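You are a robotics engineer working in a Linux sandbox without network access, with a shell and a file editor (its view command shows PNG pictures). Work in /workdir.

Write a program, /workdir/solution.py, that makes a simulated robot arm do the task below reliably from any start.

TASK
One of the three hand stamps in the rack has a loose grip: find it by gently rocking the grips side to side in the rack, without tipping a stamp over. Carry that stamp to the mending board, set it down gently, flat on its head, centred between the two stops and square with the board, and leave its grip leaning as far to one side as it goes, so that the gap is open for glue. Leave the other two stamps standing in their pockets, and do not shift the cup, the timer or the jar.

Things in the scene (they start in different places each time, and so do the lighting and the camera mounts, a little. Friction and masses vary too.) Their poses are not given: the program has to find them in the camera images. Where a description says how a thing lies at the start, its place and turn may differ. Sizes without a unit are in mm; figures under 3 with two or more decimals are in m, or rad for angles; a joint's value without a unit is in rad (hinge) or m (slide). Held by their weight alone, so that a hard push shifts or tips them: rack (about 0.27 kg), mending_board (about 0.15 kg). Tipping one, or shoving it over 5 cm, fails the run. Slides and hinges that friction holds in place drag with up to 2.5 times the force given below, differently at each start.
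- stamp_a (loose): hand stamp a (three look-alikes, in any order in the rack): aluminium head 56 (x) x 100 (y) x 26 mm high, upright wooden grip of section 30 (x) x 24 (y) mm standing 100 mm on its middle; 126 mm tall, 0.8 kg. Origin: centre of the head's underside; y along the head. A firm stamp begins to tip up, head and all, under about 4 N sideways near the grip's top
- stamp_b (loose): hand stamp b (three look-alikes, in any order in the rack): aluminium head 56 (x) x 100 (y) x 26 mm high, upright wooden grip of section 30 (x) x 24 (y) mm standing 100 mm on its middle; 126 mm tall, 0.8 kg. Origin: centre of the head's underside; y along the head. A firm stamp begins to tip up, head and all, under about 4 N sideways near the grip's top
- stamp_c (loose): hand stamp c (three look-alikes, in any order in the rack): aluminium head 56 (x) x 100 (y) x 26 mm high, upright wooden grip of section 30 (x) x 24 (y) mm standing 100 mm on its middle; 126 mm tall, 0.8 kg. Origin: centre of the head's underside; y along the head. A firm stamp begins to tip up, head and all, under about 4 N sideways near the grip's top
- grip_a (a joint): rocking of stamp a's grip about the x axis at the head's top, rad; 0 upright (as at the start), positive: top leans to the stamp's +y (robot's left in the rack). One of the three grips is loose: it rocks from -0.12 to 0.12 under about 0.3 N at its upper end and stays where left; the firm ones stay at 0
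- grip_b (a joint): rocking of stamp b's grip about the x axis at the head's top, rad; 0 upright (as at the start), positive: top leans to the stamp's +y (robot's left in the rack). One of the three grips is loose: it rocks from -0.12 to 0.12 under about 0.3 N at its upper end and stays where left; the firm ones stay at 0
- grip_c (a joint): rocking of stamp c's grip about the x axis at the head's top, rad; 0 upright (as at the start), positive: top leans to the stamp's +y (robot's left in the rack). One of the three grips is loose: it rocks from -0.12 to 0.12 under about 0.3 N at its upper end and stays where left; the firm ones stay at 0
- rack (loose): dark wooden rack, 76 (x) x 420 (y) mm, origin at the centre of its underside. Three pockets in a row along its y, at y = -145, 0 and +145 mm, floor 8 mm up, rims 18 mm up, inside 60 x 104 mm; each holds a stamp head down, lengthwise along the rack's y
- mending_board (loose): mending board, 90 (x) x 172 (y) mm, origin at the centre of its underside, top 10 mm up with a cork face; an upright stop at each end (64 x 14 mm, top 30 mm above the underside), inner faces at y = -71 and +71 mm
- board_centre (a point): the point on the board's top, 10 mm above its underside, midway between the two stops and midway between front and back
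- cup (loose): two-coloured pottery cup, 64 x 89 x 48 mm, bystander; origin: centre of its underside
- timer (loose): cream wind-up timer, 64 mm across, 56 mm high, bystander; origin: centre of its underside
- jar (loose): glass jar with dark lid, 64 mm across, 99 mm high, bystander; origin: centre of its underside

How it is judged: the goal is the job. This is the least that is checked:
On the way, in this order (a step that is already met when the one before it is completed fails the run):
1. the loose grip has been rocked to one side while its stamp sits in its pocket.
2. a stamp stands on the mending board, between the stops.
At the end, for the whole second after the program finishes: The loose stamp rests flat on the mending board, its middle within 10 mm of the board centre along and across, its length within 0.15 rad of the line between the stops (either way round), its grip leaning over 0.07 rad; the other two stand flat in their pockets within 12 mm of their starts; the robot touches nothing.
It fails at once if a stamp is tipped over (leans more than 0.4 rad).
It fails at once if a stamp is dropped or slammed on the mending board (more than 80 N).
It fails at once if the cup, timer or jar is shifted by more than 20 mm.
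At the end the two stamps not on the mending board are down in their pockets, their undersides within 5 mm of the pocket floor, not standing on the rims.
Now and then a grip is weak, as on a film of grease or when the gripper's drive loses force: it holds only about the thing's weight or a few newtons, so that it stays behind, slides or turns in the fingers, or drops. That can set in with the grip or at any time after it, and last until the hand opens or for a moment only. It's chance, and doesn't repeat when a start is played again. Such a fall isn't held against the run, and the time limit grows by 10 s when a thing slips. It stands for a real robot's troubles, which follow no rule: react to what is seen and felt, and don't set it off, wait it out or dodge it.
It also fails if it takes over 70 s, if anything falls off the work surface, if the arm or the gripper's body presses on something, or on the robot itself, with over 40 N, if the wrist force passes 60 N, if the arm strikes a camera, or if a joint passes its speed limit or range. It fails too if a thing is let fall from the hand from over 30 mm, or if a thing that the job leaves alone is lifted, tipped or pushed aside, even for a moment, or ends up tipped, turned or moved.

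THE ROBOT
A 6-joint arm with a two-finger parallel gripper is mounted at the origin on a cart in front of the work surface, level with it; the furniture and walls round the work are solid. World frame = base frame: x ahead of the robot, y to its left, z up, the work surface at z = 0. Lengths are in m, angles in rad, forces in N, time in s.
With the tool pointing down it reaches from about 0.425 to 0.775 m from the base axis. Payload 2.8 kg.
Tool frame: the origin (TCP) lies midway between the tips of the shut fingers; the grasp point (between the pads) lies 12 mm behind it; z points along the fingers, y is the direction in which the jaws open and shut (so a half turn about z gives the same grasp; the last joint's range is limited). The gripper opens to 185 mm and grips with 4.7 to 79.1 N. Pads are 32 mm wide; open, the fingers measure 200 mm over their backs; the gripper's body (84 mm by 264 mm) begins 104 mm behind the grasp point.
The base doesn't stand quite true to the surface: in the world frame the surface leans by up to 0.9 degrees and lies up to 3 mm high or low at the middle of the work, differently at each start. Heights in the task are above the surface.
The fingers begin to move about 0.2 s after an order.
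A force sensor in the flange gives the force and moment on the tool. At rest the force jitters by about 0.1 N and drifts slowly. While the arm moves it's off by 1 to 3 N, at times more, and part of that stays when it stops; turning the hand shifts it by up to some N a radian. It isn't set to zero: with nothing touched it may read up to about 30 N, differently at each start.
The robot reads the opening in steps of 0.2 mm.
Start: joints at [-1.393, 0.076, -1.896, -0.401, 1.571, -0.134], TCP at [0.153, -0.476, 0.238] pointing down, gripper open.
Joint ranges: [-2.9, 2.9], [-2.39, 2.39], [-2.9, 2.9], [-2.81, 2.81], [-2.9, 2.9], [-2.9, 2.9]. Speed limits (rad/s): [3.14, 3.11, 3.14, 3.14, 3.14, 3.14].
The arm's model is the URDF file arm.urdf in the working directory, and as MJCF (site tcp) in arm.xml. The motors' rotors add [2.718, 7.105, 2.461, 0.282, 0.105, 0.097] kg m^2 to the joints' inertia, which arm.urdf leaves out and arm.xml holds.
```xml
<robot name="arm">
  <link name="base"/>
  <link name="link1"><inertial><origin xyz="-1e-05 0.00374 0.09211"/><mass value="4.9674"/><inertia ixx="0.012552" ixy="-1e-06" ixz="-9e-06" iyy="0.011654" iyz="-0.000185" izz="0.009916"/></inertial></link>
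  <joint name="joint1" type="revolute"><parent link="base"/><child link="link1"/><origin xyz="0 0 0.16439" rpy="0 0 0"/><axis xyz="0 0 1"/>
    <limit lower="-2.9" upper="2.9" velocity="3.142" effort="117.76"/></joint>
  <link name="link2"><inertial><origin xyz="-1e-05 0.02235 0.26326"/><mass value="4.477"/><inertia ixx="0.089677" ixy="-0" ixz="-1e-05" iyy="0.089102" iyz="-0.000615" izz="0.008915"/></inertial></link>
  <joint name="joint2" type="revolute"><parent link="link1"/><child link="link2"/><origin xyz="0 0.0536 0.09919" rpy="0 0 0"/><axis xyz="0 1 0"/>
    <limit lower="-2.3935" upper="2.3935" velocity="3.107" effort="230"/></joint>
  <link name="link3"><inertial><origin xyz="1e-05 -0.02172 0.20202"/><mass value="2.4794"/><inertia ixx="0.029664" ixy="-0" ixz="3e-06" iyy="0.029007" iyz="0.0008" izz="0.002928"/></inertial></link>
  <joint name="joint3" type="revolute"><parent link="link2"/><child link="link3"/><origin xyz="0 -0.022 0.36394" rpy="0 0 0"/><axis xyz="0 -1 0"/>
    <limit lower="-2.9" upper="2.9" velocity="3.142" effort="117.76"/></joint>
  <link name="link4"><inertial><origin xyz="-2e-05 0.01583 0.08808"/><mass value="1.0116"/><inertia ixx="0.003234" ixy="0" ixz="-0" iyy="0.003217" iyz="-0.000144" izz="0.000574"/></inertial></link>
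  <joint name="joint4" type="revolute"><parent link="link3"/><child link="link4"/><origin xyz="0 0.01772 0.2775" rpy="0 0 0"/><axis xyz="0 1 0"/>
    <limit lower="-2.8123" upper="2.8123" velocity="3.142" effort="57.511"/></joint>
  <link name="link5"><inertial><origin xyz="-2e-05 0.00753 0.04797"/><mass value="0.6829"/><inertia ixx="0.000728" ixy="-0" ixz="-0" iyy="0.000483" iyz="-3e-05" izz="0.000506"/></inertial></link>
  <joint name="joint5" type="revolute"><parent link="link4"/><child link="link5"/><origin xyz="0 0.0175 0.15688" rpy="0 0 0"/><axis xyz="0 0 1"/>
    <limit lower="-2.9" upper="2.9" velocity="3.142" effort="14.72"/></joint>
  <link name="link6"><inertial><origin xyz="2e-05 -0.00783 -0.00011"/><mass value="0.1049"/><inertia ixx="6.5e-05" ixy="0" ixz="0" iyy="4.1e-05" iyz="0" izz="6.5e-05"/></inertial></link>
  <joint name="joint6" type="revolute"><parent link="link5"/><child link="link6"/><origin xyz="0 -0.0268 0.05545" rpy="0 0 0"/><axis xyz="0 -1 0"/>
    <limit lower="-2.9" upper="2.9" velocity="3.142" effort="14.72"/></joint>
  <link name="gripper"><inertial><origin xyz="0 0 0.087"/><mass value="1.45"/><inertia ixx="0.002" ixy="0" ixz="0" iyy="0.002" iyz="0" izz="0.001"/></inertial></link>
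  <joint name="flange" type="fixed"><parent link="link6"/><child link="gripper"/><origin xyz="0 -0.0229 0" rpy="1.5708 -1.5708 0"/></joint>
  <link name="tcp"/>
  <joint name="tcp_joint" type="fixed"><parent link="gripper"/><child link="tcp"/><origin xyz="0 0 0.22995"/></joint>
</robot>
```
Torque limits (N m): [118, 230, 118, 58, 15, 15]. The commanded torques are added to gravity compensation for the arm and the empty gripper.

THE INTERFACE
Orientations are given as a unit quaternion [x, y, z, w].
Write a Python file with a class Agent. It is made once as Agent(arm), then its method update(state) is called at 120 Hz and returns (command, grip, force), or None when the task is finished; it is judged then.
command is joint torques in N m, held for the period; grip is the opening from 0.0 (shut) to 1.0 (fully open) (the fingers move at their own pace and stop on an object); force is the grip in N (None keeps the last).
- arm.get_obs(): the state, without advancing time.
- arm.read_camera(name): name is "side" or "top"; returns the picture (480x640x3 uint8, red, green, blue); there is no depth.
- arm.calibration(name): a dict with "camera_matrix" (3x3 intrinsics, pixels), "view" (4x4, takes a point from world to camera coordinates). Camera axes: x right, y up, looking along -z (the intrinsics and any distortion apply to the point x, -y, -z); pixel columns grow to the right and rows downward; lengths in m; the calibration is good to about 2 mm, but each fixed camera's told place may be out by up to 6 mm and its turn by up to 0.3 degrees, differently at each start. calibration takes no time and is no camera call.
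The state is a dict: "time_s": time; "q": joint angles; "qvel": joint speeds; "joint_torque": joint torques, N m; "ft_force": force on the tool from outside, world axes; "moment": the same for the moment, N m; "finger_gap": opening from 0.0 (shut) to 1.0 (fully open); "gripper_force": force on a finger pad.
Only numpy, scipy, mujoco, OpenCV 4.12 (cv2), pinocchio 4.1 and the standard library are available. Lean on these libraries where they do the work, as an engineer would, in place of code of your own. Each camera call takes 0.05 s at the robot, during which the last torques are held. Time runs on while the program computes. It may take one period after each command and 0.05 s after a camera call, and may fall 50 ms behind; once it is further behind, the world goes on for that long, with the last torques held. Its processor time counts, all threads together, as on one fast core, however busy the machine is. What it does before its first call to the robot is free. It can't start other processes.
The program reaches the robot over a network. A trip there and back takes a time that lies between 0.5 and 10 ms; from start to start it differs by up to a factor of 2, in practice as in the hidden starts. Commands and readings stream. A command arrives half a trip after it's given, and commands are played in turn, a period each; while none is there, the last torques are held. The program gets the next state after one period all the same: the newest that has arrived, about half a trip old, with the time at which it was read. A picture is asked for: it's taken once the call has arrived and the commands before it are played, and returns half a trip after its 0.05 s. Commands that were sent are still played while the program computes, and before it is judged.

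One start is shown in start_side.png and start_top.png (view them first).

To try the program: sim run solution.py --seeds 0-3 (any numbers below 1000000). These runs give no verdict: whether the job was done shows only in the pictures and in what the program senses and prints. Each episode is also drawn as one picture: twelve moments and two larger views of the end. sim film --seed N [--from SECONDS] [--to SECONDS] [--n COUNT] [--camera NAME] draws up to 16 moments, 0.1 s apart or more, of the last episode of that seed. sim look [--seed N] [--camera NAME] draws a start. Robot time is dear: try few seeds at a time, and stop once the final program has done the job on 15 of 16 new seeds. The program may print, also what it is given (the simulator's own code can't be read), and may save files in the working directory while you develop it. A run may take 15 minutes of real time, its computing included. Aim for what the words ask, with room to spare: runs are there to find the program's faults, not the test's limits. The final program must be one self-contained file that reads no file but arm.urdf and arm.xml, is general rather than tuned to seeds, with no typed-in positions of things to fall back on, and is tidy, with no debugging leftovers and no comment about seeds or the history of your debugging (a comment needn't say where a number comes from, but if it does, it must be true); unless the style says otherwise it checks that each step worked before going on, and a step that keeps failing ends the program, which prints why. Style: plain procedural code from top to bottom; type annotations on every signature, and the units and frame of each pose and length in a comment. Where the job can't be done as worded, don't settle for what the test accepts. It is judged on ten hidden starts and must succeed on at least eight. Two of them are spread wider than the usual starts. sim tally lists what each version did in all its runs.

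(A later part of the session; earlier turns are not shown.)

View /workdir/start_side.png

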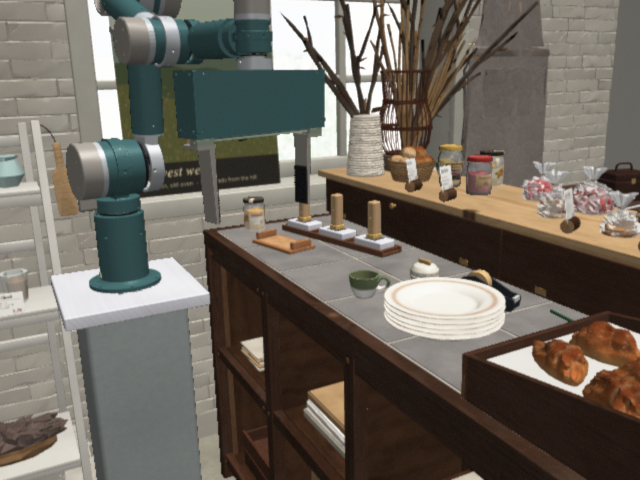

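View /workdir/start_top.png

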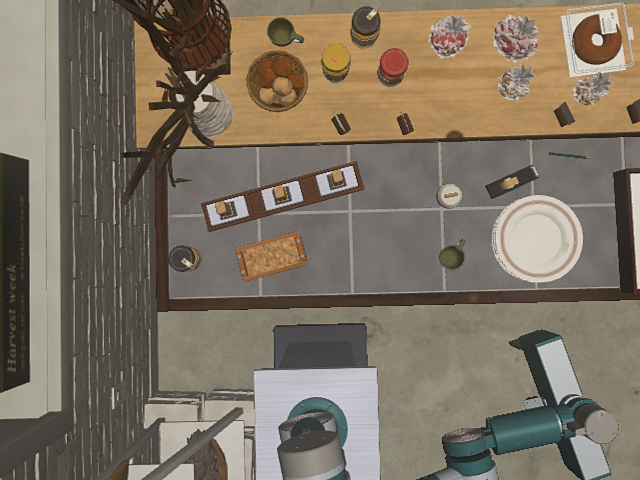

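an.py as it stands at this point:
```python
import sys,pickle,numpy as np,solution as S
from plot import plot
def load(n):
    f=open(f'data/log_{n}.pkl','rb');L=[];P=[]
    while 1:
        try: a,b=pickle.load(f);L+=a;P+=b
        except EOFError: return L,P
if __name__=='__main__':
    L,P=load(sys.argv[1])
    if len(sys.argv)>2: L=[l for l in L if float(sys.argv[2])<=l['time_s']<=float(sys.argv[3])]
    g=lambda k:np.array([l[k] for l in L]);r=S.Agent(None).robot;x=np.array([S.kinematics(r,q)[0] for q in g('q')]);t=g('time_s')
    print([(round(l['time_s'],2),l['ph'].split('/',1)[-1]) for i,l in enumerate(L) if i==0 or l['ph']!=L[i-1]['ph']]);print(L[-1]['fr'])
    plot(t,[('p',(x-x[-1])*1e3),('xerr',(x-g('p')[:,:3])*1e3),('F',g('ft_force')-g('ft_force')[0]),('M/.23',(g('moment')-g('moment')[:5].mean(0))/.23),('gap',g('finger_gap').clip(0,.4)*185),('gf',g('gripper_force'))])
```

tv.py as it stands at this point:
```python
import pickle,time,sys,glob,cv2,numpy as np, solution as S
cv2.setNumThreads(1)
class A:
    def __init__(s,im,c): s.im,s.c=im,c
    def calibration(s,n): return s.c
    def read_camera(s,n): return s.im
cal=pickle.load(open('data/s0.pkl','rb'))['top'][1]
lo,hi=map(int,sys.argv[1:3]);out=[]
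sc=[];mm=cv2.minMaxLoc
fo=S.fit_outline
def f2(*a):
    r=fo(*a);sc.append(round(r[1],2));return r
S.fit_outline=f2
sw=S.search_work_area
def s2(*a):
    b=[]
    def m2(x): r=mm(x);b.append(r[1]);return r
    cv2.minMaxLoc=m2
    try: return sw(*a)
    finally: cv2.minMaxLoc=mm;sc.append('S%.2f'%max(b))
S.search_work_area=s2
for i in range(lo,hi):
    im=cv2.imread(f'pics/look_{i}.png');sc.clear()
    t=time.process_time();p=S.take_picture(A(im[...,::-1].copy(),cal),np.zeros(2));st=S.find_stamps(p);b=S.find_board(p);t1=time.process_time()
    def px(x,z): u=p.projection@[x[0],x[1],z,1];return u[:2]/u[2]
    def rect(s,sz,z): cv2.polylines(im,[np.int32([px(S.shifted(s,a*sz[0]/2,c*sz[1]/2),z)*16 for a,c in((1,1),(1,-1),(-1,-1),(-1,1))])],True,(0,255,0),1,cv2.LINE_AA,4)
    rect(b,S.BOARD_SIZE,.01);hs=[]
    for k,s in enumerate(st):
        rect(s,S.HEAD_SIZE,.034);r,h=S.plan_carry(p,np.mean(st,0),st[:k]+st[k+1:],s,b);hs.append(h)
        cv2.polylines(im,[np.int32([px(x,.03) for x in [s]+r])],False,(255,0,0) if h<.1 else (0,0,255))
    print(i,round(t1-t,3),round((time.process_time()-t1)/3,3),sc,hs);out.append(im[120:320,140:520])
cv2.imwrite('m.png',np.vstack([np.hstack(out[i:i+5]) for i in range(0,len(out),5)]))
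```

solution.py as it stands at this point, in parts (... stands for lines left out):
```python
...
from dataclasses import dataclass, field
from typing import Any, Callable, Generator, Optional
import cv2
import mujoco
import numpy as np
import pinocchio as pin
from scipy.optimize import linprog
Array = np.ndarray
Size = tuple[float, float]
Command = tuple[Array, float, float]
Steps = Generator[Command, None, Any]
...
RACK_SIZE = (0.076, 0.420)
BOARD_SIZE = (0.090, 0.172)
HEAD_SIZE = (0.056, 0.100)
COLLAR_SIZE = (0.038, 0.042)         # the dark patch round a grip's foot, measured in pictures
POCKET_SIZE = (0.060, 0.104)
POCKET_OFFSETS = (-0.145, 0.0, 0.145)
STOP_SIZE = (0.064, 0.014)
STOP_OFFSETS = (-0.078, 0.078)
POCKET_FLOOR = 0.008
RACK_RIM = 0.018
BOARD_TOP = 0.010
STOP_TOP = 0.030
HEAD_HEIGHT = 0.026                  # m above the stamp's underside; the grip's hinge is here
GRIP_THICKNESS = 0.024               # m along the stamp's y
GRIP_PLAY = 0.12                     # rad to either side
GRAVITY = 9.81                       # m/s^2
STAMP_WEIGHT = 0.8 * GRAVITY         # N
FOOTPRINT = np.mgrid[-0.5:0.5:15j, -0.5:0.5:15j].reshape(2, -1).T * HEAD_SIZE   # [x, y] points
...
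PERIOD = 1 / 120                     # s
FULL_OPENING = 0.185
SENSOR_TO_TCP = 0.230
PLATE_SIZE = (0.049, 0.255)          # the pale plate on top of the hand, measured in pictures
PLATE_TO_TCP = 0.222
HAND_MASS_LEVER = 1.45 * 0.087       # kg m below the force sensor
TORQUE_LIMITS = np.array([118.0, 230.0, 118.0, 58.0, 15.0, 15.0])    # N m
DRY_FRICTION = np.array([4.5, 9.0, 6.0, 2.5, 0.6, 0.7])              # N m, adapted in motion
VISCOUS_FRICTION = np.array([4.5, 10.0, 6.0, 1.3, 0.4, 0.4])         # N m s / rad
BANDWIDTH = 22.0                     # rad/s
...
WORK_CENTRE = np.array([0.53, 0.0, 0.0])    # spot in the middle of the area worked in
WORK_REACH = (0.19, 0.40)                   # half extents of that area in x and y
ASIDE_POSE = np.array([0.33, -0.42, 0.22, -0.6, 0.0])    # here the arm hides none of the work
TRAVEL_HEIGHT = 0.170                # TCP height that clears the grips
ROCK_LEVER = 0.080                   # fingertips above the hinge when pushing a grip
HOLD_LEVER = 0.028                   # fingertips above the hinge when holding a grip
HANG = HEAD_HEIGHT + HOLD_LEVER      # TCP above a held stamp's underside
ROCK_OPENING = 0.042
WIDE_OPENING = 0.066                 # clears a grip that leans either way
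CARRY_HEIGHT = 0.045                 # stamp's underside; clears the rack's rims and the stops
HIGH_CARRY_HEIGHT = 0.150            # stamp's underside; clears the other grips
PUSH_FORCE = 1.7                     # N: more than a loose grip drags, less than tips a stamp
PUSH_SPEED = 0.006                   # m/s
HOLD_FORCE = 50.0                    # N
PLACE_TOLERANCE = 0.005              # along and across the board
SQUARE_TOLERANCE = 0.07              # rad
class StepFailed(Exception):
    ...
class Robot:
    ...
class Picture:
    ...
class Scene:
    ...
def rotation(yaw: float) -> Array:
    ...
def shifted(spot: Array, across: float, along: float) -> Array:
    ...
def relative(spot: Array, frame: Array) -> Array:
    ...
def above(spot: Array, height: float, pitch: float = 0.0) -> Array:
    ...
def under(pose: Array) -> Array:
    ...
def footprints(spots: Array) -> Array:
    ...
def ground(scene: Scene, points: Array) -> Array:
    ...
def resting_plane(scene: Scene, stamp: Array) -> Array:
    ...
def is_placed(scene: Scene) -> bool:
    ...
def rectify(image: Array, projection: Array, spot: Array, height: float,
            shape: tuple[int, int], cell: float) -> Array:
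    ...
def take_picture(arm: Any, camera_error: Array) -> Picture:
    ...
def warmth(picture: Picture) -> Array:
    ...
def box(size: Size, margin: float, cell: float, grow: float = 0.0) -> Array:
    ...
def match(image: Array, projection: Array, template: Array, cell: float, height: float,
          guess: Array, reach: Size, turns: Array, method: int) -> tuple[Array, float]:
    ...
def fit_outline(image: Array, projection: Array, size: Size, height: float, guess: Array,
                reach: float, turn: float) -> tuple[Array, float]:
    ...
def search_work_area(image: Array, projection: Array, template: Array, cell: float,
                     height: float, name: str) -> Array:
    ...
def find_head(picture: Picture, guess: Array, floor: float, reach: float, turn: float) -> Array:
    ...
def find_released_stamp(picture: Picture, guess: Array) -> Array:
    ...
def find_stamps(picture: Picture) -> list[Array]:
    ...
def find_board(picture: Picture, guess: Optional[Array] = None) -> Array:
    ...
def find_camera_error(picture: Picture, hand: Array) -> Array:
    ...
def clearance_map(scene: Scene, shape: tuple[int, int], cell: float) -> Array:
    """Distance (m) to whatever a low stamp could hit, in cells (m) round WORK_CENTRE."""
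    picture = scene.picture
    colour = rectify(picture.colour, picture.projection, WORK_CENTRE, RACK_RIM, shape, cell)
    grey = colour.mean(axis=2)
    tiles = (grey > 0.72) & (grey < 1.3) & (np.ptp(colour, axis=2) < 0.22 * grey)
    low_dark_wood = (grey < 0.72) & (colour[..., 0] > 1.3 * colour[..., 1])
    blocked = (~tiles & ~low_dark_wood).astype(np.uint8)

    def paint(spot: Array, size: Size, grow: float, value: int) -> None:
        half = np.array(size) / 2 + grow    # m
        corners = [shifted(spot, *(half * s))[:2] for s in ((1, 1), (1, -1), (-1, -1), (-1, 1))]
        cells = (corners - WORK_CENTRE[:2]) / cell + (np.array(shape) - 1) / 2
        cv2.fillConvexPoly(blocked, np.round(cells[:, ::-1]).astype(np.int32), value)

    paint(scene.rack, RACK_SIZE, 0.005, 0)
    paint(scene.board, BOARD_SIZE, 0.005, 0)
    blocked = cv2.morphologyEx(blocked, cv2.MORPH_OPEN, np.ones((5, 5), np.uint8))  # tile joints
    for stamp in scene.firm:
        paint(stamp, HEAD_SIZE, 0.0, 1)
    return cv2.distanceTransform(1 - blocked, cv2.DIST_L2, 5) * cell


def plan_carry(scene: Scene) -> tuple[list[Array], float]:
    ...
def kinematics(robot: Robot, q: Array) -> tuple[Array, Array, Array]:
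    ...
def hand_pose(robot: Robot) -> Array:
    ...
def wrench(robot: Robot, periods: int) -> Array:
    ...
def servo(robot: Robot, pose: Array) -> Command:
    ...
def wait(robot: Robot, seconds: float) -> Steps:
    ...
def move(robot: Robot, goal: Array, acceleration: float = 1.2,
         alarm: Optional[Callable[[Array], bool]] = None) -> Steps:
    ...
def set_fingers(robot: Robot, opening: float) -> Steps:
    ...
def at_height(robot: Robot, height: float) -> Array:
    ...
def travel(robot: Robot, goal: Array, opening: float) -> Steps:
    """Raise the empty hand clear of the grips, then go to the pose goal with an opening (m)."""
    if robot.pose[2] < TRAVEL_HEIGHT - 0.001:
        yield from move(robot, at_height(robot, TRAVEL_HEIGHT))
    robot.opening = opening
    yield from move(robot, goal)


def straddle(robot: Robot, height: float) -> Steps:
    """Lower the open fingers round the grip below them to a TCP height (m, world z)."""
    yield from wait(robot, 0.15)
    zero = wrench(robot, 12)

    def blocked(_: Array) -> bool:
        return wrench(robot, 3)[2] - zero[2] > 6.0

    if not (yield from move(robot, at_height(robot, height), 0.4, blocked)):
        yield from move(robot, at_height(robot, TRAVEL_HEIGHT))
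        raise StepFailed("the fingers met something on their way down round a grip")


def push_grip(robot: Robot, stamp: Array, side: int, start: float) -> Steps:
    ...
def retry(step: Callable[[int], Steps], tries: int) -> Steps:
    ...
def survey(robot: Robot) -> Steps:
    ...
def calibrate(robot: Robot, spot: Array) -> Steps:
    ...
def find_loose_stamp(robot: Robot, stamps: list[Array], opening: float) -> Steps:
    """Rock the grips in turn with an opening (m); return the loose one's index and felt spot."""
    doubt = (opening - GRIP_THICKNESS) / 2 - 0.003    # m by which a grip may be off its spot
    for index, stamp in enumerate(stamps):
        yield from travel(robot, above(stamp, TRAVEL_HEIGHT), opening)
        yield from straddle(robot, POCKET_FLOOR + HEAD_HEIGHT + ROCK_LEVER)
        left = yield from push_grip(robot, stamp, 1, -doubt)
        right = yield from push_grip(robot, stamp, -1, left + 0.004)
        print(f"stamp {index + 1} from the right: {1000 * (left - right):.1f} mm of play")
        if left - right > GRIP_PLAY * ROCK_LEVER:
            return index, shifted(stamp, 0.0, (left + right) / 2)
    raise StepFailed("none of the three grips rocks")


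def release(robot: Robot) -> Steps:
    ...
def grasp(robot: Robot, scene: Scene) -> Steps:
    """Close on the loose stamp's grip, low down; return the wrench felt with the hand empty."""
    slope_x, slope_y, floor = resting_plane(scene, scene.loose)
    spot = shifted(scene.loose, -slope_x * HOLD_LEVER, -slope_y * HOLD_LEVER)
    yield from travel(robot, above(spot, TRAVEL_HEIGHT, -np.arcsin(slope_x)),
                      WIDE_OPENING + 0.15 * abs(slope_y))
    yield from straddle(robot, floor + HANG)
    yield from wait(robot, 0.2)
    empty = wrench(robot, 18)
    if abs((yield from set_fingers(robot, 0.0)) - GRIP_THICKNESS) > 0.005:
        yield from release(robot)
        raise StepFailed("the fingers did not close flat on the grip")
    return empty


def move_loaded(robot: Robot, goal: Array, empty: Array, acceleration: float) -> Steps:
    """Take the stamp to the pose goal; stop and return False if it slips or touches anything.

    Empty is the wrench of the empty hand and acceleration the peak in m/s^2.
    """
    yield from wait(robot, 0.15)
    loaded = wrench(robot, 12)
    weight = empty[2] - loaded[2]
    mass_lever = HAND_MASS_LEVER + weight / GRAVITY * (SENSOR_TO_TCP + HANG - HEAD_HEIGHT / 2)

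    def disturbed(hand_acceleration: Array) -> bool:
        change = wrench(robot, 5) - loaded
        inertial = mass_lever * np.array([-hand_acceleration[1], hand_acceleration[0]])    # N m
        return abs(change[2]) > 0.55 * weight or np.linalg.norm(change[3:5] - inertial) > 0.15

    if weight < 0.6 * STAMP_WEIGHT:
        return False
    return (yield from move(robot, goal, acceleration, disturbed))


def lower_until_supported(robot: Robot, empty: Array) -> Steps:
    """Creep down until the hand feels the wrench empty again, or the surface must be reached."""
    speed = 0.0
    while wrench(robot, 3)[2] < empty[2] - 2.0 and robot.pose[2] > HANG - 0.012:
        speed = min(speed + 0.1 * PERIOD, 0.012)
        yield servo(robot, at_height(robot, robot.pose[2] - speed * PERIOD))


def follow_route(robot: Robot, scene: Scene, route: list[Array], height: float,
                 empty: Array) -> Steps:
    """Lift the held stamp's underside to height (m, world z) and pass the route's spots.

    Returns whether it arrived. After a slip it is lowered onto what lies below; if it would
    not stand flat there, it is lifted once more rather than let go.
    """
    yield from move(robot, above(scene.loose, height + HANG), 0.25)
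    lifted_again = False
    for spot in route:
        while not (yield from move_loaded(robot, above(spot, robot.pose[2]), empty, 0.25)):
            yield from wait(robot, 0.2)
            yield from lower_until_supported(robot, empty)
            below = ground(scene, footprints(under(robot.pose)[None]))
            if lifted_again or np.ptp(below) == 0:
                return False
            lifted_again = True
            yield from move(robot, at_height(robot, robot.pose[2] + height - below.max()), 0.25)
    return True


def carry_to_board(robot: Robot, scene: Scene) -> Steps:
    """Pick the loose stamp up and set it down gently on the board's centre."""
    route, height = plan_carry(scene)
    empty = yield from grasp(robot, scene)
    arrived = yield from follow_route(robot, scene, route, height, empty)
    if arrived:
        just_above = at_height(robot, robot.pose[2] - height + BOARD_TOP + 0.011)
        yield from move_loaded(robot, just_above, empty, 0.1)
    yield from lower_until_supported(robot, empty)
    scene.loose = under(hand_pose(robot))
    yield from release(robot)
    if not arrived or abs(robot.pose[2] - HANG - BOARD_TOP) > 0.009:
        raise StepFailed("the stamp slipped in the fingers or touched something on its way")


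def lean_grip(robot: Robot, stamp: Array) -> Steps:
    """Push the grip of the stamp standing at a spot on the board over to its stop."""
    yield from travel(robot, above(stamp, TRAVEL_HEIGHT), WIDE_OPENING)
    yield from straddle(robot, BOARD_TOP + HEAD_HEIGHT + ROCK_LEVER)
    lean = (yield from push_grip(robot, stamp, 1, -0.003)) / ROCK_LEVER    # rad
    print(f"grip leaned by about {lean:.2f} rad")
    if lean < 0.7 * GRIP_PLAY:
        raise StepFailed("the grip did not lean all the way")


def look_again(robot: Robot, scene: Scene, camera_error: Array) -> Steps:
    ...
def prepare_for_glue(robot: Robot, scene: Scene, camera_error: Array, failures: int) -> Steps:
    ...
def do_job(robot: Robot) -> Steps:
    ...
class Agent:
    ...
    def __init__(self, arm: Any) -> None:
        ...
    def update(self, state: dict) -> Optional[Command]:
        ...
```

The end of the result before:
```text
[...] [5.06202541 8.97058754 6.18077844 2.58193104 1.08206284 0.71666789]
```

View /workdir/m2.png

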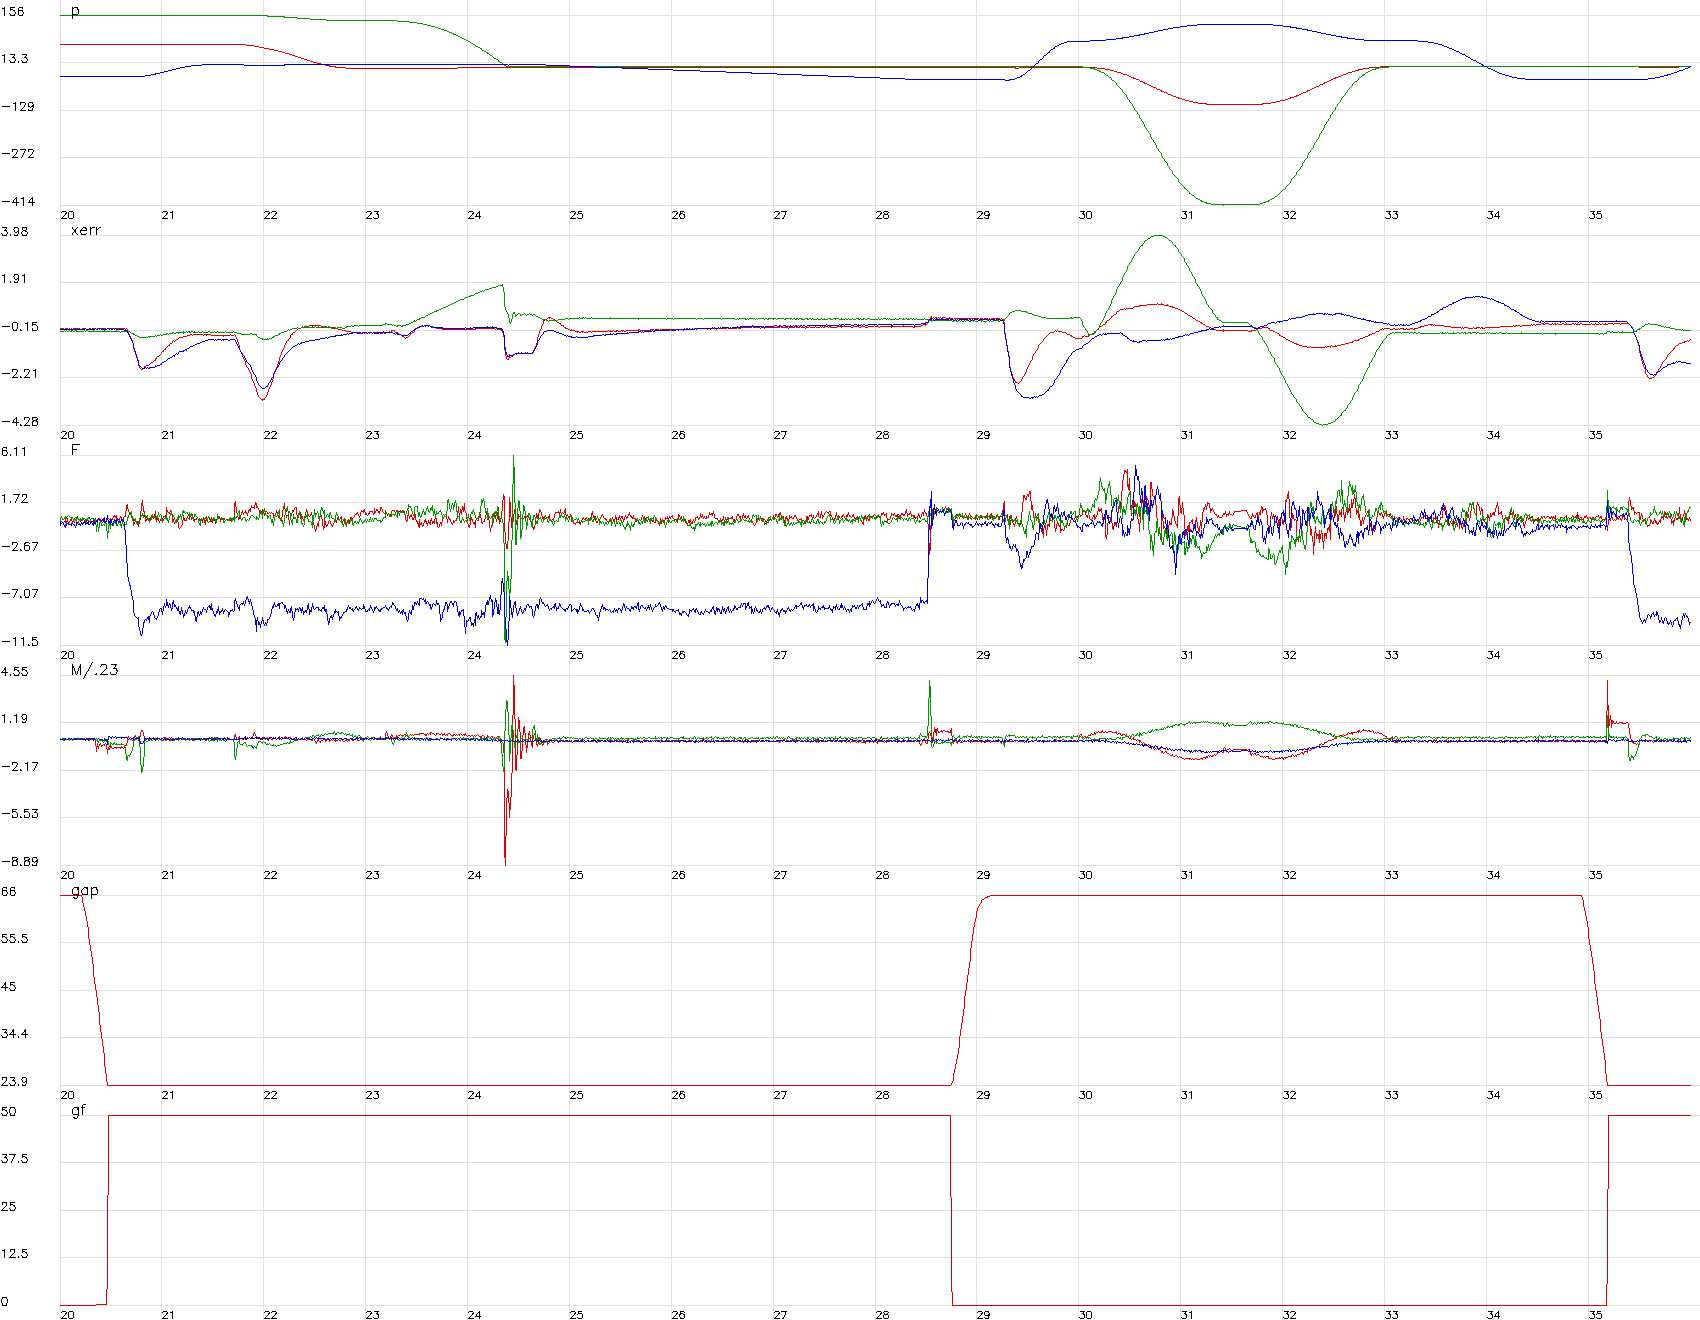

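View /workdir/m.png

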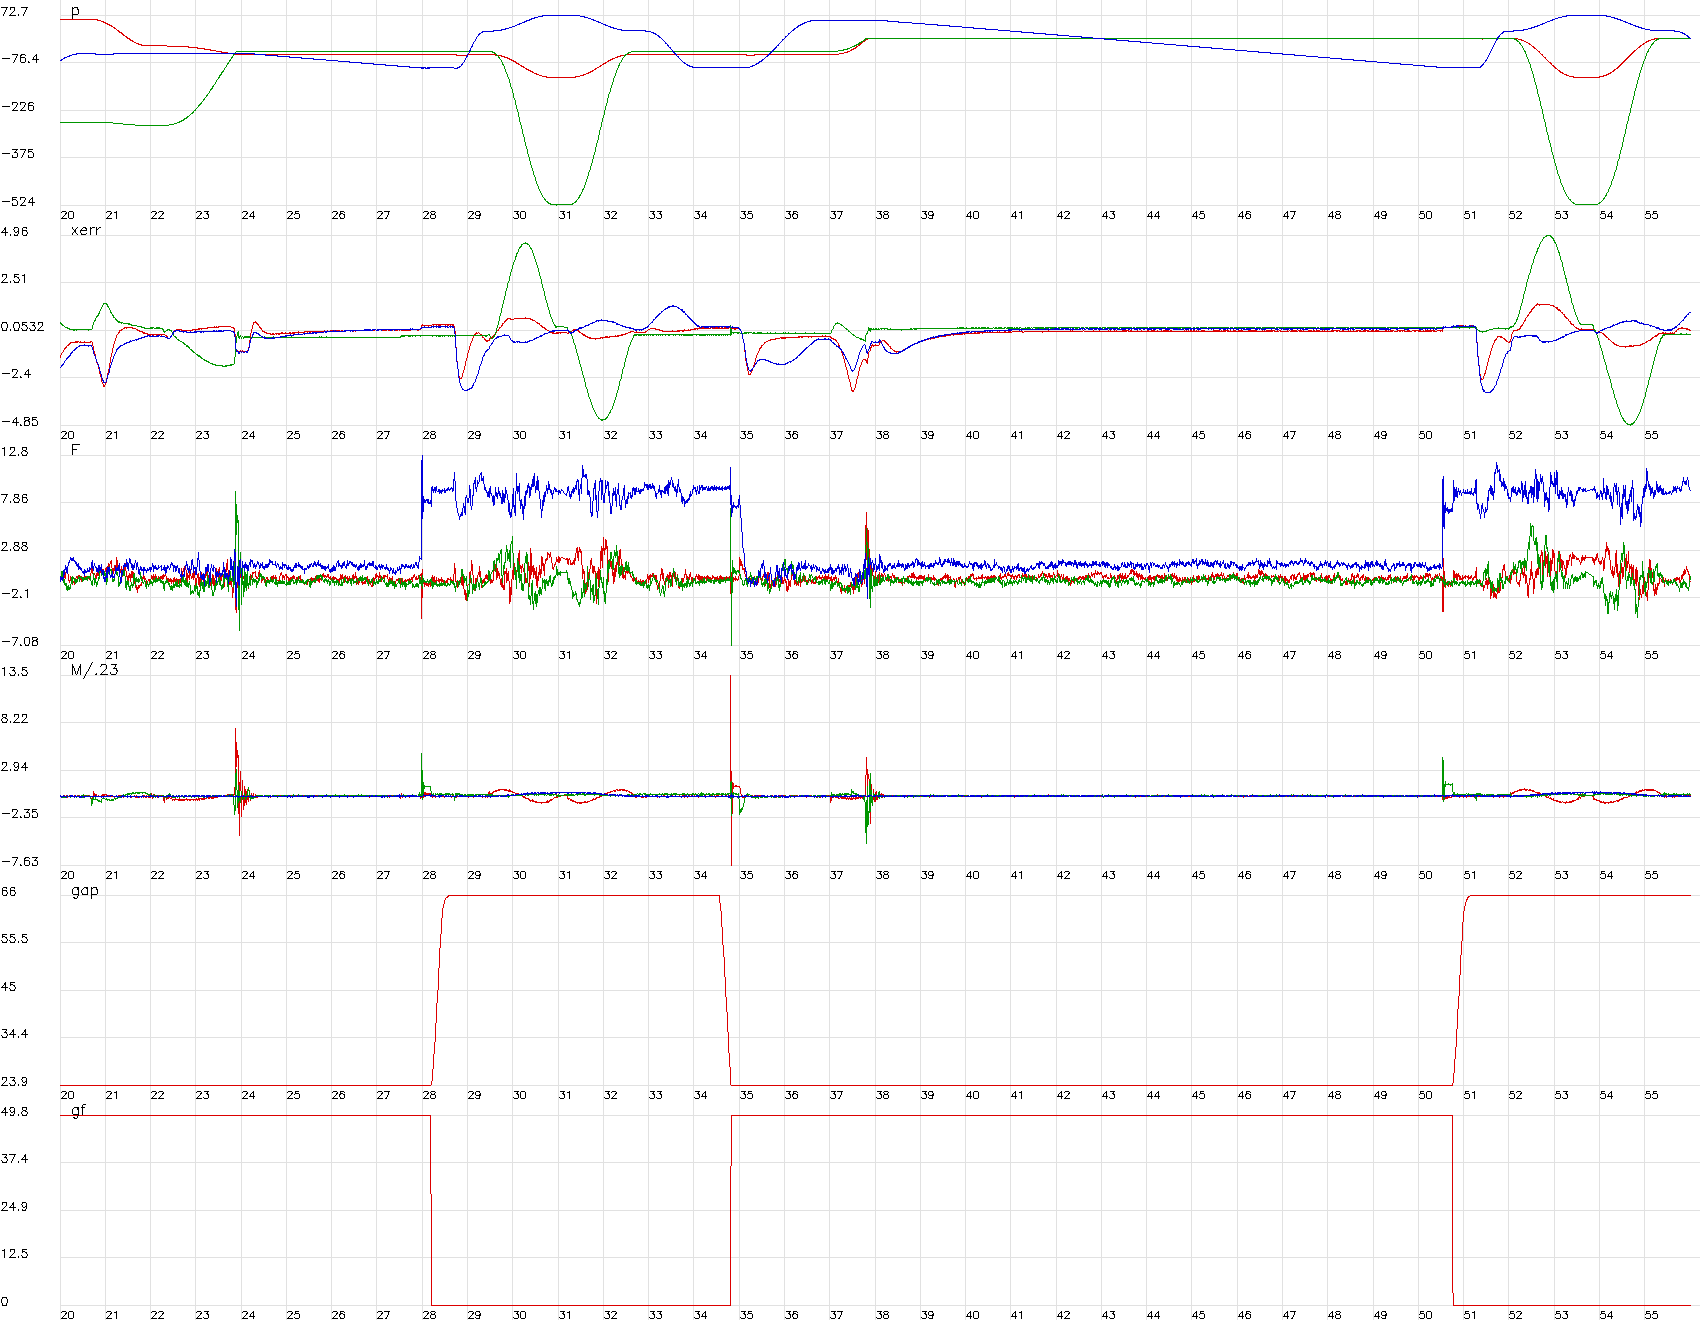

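```bash
cd /workdir; head -7 edit.py > ed.py; cat ed.py - > edit2.py <<'E'
rep('''    paint(scene.board, BOARD_SIZE, 0.005, 0)
''','''    paint(scene.board, BOARD_SIZE, 0.005, 0)
    paint(scene.loose, HEAD_SIZE, 0.010, 0)
''')
rep('''        raise StepFailed("the fingers did not close flat on the grip")
''','''        raise StepFailed("the fingers did not close flat on the grip")
    robot.load = STAMP_WEIGHT
''')
between('def straddle(','    yield from wait(robot, 0.15)','''def straddle(robot: Robot, goal: Array, opening: float) -> Steps:
    """Bring the fingers, with an opening (m), round a grip to the pose goal."""
    if np.linalg.norm(goal[:2] - robot.pose[:2]) > 0.04:
        yield from travel(robot, above(under(goal), TRAVEL_HEIGHT, goal[4]), opening)
    else:
        if opening != robot.opening:
            yield from set_fingers(robot, opening)
        yield from move(robot, above(under(goal), robot.pose[2], goal[4]))
''')
rep('move(robot, at_height(robot, height), 0.4, blocked)','move(robot, goal, 0.4, blocked)')
rep('''        yield from travel(robot, above(stamp, TRAVEL_HEIGHT), opening)
        yield from straddle(robot, POCKET_FLOOR + HEAD_HEIGHT + ROCK_LEVER)
''','''        yield from straddle(robot, above(stamp, POCKET_FLOOR + HEAD_HEIGHT + ROCK_LEVER), opening)
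''')
rep('''    yield from travel(robot, above(spot, TRAVEL_HEIGHT, -np.arcsin(slope_x)),
                      WIDE_OPENING + 0.15 * abs(slope_y))
    yield from straddle(robot, floor + HANG)
''','''    yield from straddle(robot, above(spot, floor + HANG, -np.arcsin(slope_x)),
                        WIDE_OPENING + 0.15 * abs(slope_y))
''')
rep('''    yield from travel(robot, above(stamp, TRAVEL_HEIGHT), WIDE_OPENING)
    yield from straddle(robot, BOARD_TOP + HEAD_HEIGHT + ROCK_LEVER)
''','''    yield from straddle(robot, above(stamp, BOARD_TOP + HEAD_HEIGHT + ROCK_LEVER), WIDE_OPENING)
''')
between('''
    def disturbed(''','''    if weight < 0.6''','''    moments = [loaded[3:5]] * 30    # N m about world x and y, less what acceleration explains

    def disturbed(hand_acceleration: Array) -> bool:
        inertial = mass_lever * np.array([-hand_acceleration[1], hand_acceleration[0]])
        moments.append(wrench(robot, 1)[3:5] - inertial)
        # The sensor's offset drifts as the hand turns, so only a sudden change is a touch.
        jump = np.linalg.norm(np.mean(moments[-12:], axis=0) - np.mean(moments[-30:-15], axis=0))
        return jump > 0.17 or abs(wrench(robot, 5)[2] - loaded[2]) > 0.55 * weight

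''')
between('def lower_until_supported(','def follow_route','''def lower_until_supported(robot: Robot, empty: Array, top_speed: float) -> Steps:
    """Creep down (m/s) until the hand feels the wrench empty again or must be at the surface."""
    speed = 0.0
    while wrench(robot, 3)[2] < empty[2] - 2.0 and robot.pose[2] > HANG - 0.012:
        speed = min(speed + 0.1 * PERIOD, top_speed)
        yield servo(robot, at_height(robot, robot.pose[2] - speed * PERIOD))


''')
rep('            yield from lower_until_supported(robot, empty)','            yield from lower_until_supported(robot, empty, 0.025)')
rep('    yield from lower_until_supported(robot, empty)','    yield from lower_until_supported(robot, empty, 0.012)')
open('solution.py','w').write(s)
E
python3 edit2.py; sed -i 's/S.plan_carry(p,np.mean(st,0),st\[:k\]+st\[k+1:\],s,b)/S.plan_carry(S.Scene(p,np.mean(st,0),b,s,st[:k]+st[k+1:]));assert abs(S.resting_plane(S.Scene(p,np.mean(st,0),b,s,[]),s)-[0,0,.008]).max()<1e-6/' tv.py;  python3 tv.py 10 40 | awk '{print $1,$3,$(NF-2),$(NF-1),$NF}' | tr '\n' ';'
cat > margins.py <<'E'
import sys,numpy as np
from an import load
for n in sys.argv[1:]:
    L,P=load(n);g=lambda k:np.array([l[k] for l in L]);ph=g('ph');M=g('moment');F=g('ft_force');a=np.gradient(np.gradient(g('p'),axis=0),axis=0)*14400
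    R=M[:,:2]-.345*np.c_[-a[:,1],a[:,0]];J=[0];Z=[0]
    for i,p in enumerate(ph):
        if p.endswith('move_loaded/wait'): z=F[i-12:i,2].mean();i0=i
        if p.endswith('move_loaded/move'): J.append(np.linalg.norm(R[i-12:i].mean(0)-R[i-30:i-15].mean(0)));Z.append(abs(F[i-5:i,2].mean()-z))
    k=np.array(['push_grip' in p for p in ph]);gf=g('gripper_force')[k]*2
    print(n,'jump %.3f dFz %.1f push peak %.2f drag %.2f'%(max(J),max(Z),gf.max(),np.median(gf[gf>0])),L[-1]['fr'].round(1))
E
cat solution.py logtail.py > dev.py; sim run dev.py --seeds 31-37 | tee out.txt; python3 margins.py $(grep -o 'log_[0-9]*' out.txt | cut -c5-)
```

View /workdir/m.png

```text
10 0.019 [0.045, 0.045, 0.045];11 0.015 [0.045, 0.045, 0.045];12 0.017 [0.045, 0.045, 0.045];13 0.013 [0.045, 0.045, 0.045];14 0.014 [0.045, 0.045, 0.045];15 0.016 [0.045, 0.045, 0.045];16 0.015 [0.045, 0.045, 0.045];17 0.015 [0.045, 0.045, 0.045];18 0.015 [0.045, 0.045, 0.045];19 0.016 [0.045, 0.045, 0.045];20 0.015 [0.045, 0.045, 0.045];21 0.016 [0.045, 0.045, 0.045];22 0.016 [0.045, 0.045, 0.045];23 0.015 [0.045, 0.045, 0.045];24 0.013 [0.045, 0.045, 0.045];25 0.012 [0.045, 0.045, 0.045];26 0.013 [0.045, 0.045, 0.045];27 0.013 [0.045, 0.045, 0.045];28 0.015 [0.045, 0.045, 0.045];29 0.015 [0.045, 0.045, 0.045];30 0.016 [0.045, 0.045, 0.045];31 0.015 [0.045, 0.045, 0.045];32 0.016 [0.045, 0.045, 0.045];33 0.015 [0.045, 0.045, 0.045];34 0.014 [0.045, 0.045, 0.045];35 0.016 [0.045, 0.045, 0.045];36 0.015 [0.045, 0.045, 0.045];37 0.016 [0.045, 0.045, 0.045];38 0.015 [0.045, 0.045, 0.045];39 0.014 [0.045, 0.045, 0.045];seed 31: ran (37.71 s, 0.07 s of it while the program computed)
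  peaks (forces smoothed over 0.04 s; joint_speed as a share of its limit): {'wrist_N': 8.65, 'joint_speed': 0.5}
  printed:
    data/log_200488.pkl
    stamp 1 from the right: -0.2 mm of play
    stamp 2 from the right: 19.6 mm of play
    grip leaned by about 0.12 rad
    off the centre: 1.1 mm across, 0.2 mm along, 0.01 rad
    done
seed 32: ran (41.27 s, 0.12 s of it while the program computed)
  peaks (forces smoothed over 0.04 s; joint_speed as a share of its limit): {'wrist_N': 8.68, 'joint_speed': 0.45}
  printed:
    data/log_098289.pkl
    stamp 1 from the right: -0.2 mm of play
    stamp 2 from the right: -0.1 mm of play
    stamp 3 from the right: 19.1 mm of play
    grip leaned by about 0.12 rad
    off the centre: -0.9 mm across, 0.0 mm along, 0.00 rad
    done
seed 33: ran (37.02 s, 0.12 s of it while the program computed)
  peaks (forces smoothed over 0.04 s; joint_speed as a share of its limit): {'wrist_N': 8.67, 'joint_speed': 0.43}
  printed:
    data/log_791542.pkl
    stamp 1 from the right: -0.2 mm of play
    stamp 2 from the right: 20.0 mm of play
    grip leaned by about 0.13 rad
    off the centre: 2.2 mm across, -0.1 mm along, -0.00 rad
    done
seed 34: ran (32.44 s, 0.07 s of it while the program computed)
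  peaks (forces smoothed over 0.04 s; joint_speed as a share of its limit): {'wrist_N': 8.09, 'joint_speed': 0.45}
  printed:
    data/log_889001.pkl
    stamp 1 from the right: 20.4 mm of play
    grip leaned by about 0.13 rad
    off the centre: 1.2 mm across, -1.0 mm along, 0.00 rad
    done
seed 35: ran (35.88 s, 0.07 s of it while the program computed)
  peaks (forces smoothed over 0.04 s; joint_speed as a share of its limit): {'wrist_N': 7.83, 'joint_speed': 0.48}
  printed:
    data/log_100827.pkl
    stamp 1 from the right: -0.2 mm of play
    stamp 2 from the right: 19.6 mm of play
    grip leaned by about 0.12 rad
    off the centre: -0.8 mm across, 1.0 mm along, -0.00 rad
    done
seed 36: ran (28.18 s, 0.07 s of it while the program computed)
  peaks (forces smoothed over 0.04 s; joint_speed as a share of its limit): {'wrist_N': 7.74, 'joint_speed': 0.42}
  printed:
    data/log_183620.pkl
    stamp 1 from the right: 19.4 mm of play
    grip leaned by about 0.12 rad
    off the centre: 0.2 mm across, -1.1 mm along, -0.00 rad
    done
seed 37: ran (31.33 s, 0.12 s of it while the program computed)
  peaks (forces smoothed over 0.04 s; joint_speed as a share of its limit): {'wrist_N': 8.08, 'joint_speed': 0.49}
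  printed:
    data/log_794609.pkl
    stamp 1 from the right: 19.8 mm of play
    grip leaned by about 0.13 rad
    off the centre: 0.1 mm across, -0.3 mm along, 0.01 rad
    done
seed 31 drawn, picture: /workdir/pics/film_20_31.png
seed 32 drawn, picture: /workdir/pics/film_20_32.png
seed 33 drawn, picture: /workdir/pics/film_20_33.png
seed 34 drawn, picture: /workdir/pics/film_20_34.png
seed 35 drawn, picture: /workdir/pics/film_20_35.png
seed 36 drawn, picture: /workdir/pics/film_20_36.png
seed 37 drawn, picture: /workdir/pics/film_20_37.png
7 run
200488 jump 0.038 dFz 1.6 push peak 2.64 drag 0.41 [4.9 9.4 6.4 2.7 0.7 0.7]
098289 jump 0.038 dFz 1.2 push peak 2.27 drag 0.63 [4.9 9.8 6.5 2.7 0.6 0.7]
791542 jump 0.058 dFz 1.4 push peak 2.42 drag 0.46 [4.9 9.4 6.4 2.7 0.6 0.7]
889001 jump 0.039 dFz 1.4 push peak 2.06 drag 0.27 [4.8 9.3 6.5 2.7 0.6 0.7]
100827 jump 0.037 dFz 1.5 push peak 2.23 drag 0.60 [4.9 9.5 6.5 2.7 0.6 0.8]
183620 jump 0.028 dFz 1.4 push peak 2.00 drag 0.34 [4.8 9.5 6.5 2.7 0.6 0.7]
794609 jump 0.032 dFz 2.0 push peak 1.96 drag 0.54 [4.9 9.7 6.4 2.7 0.9 0.7]
```

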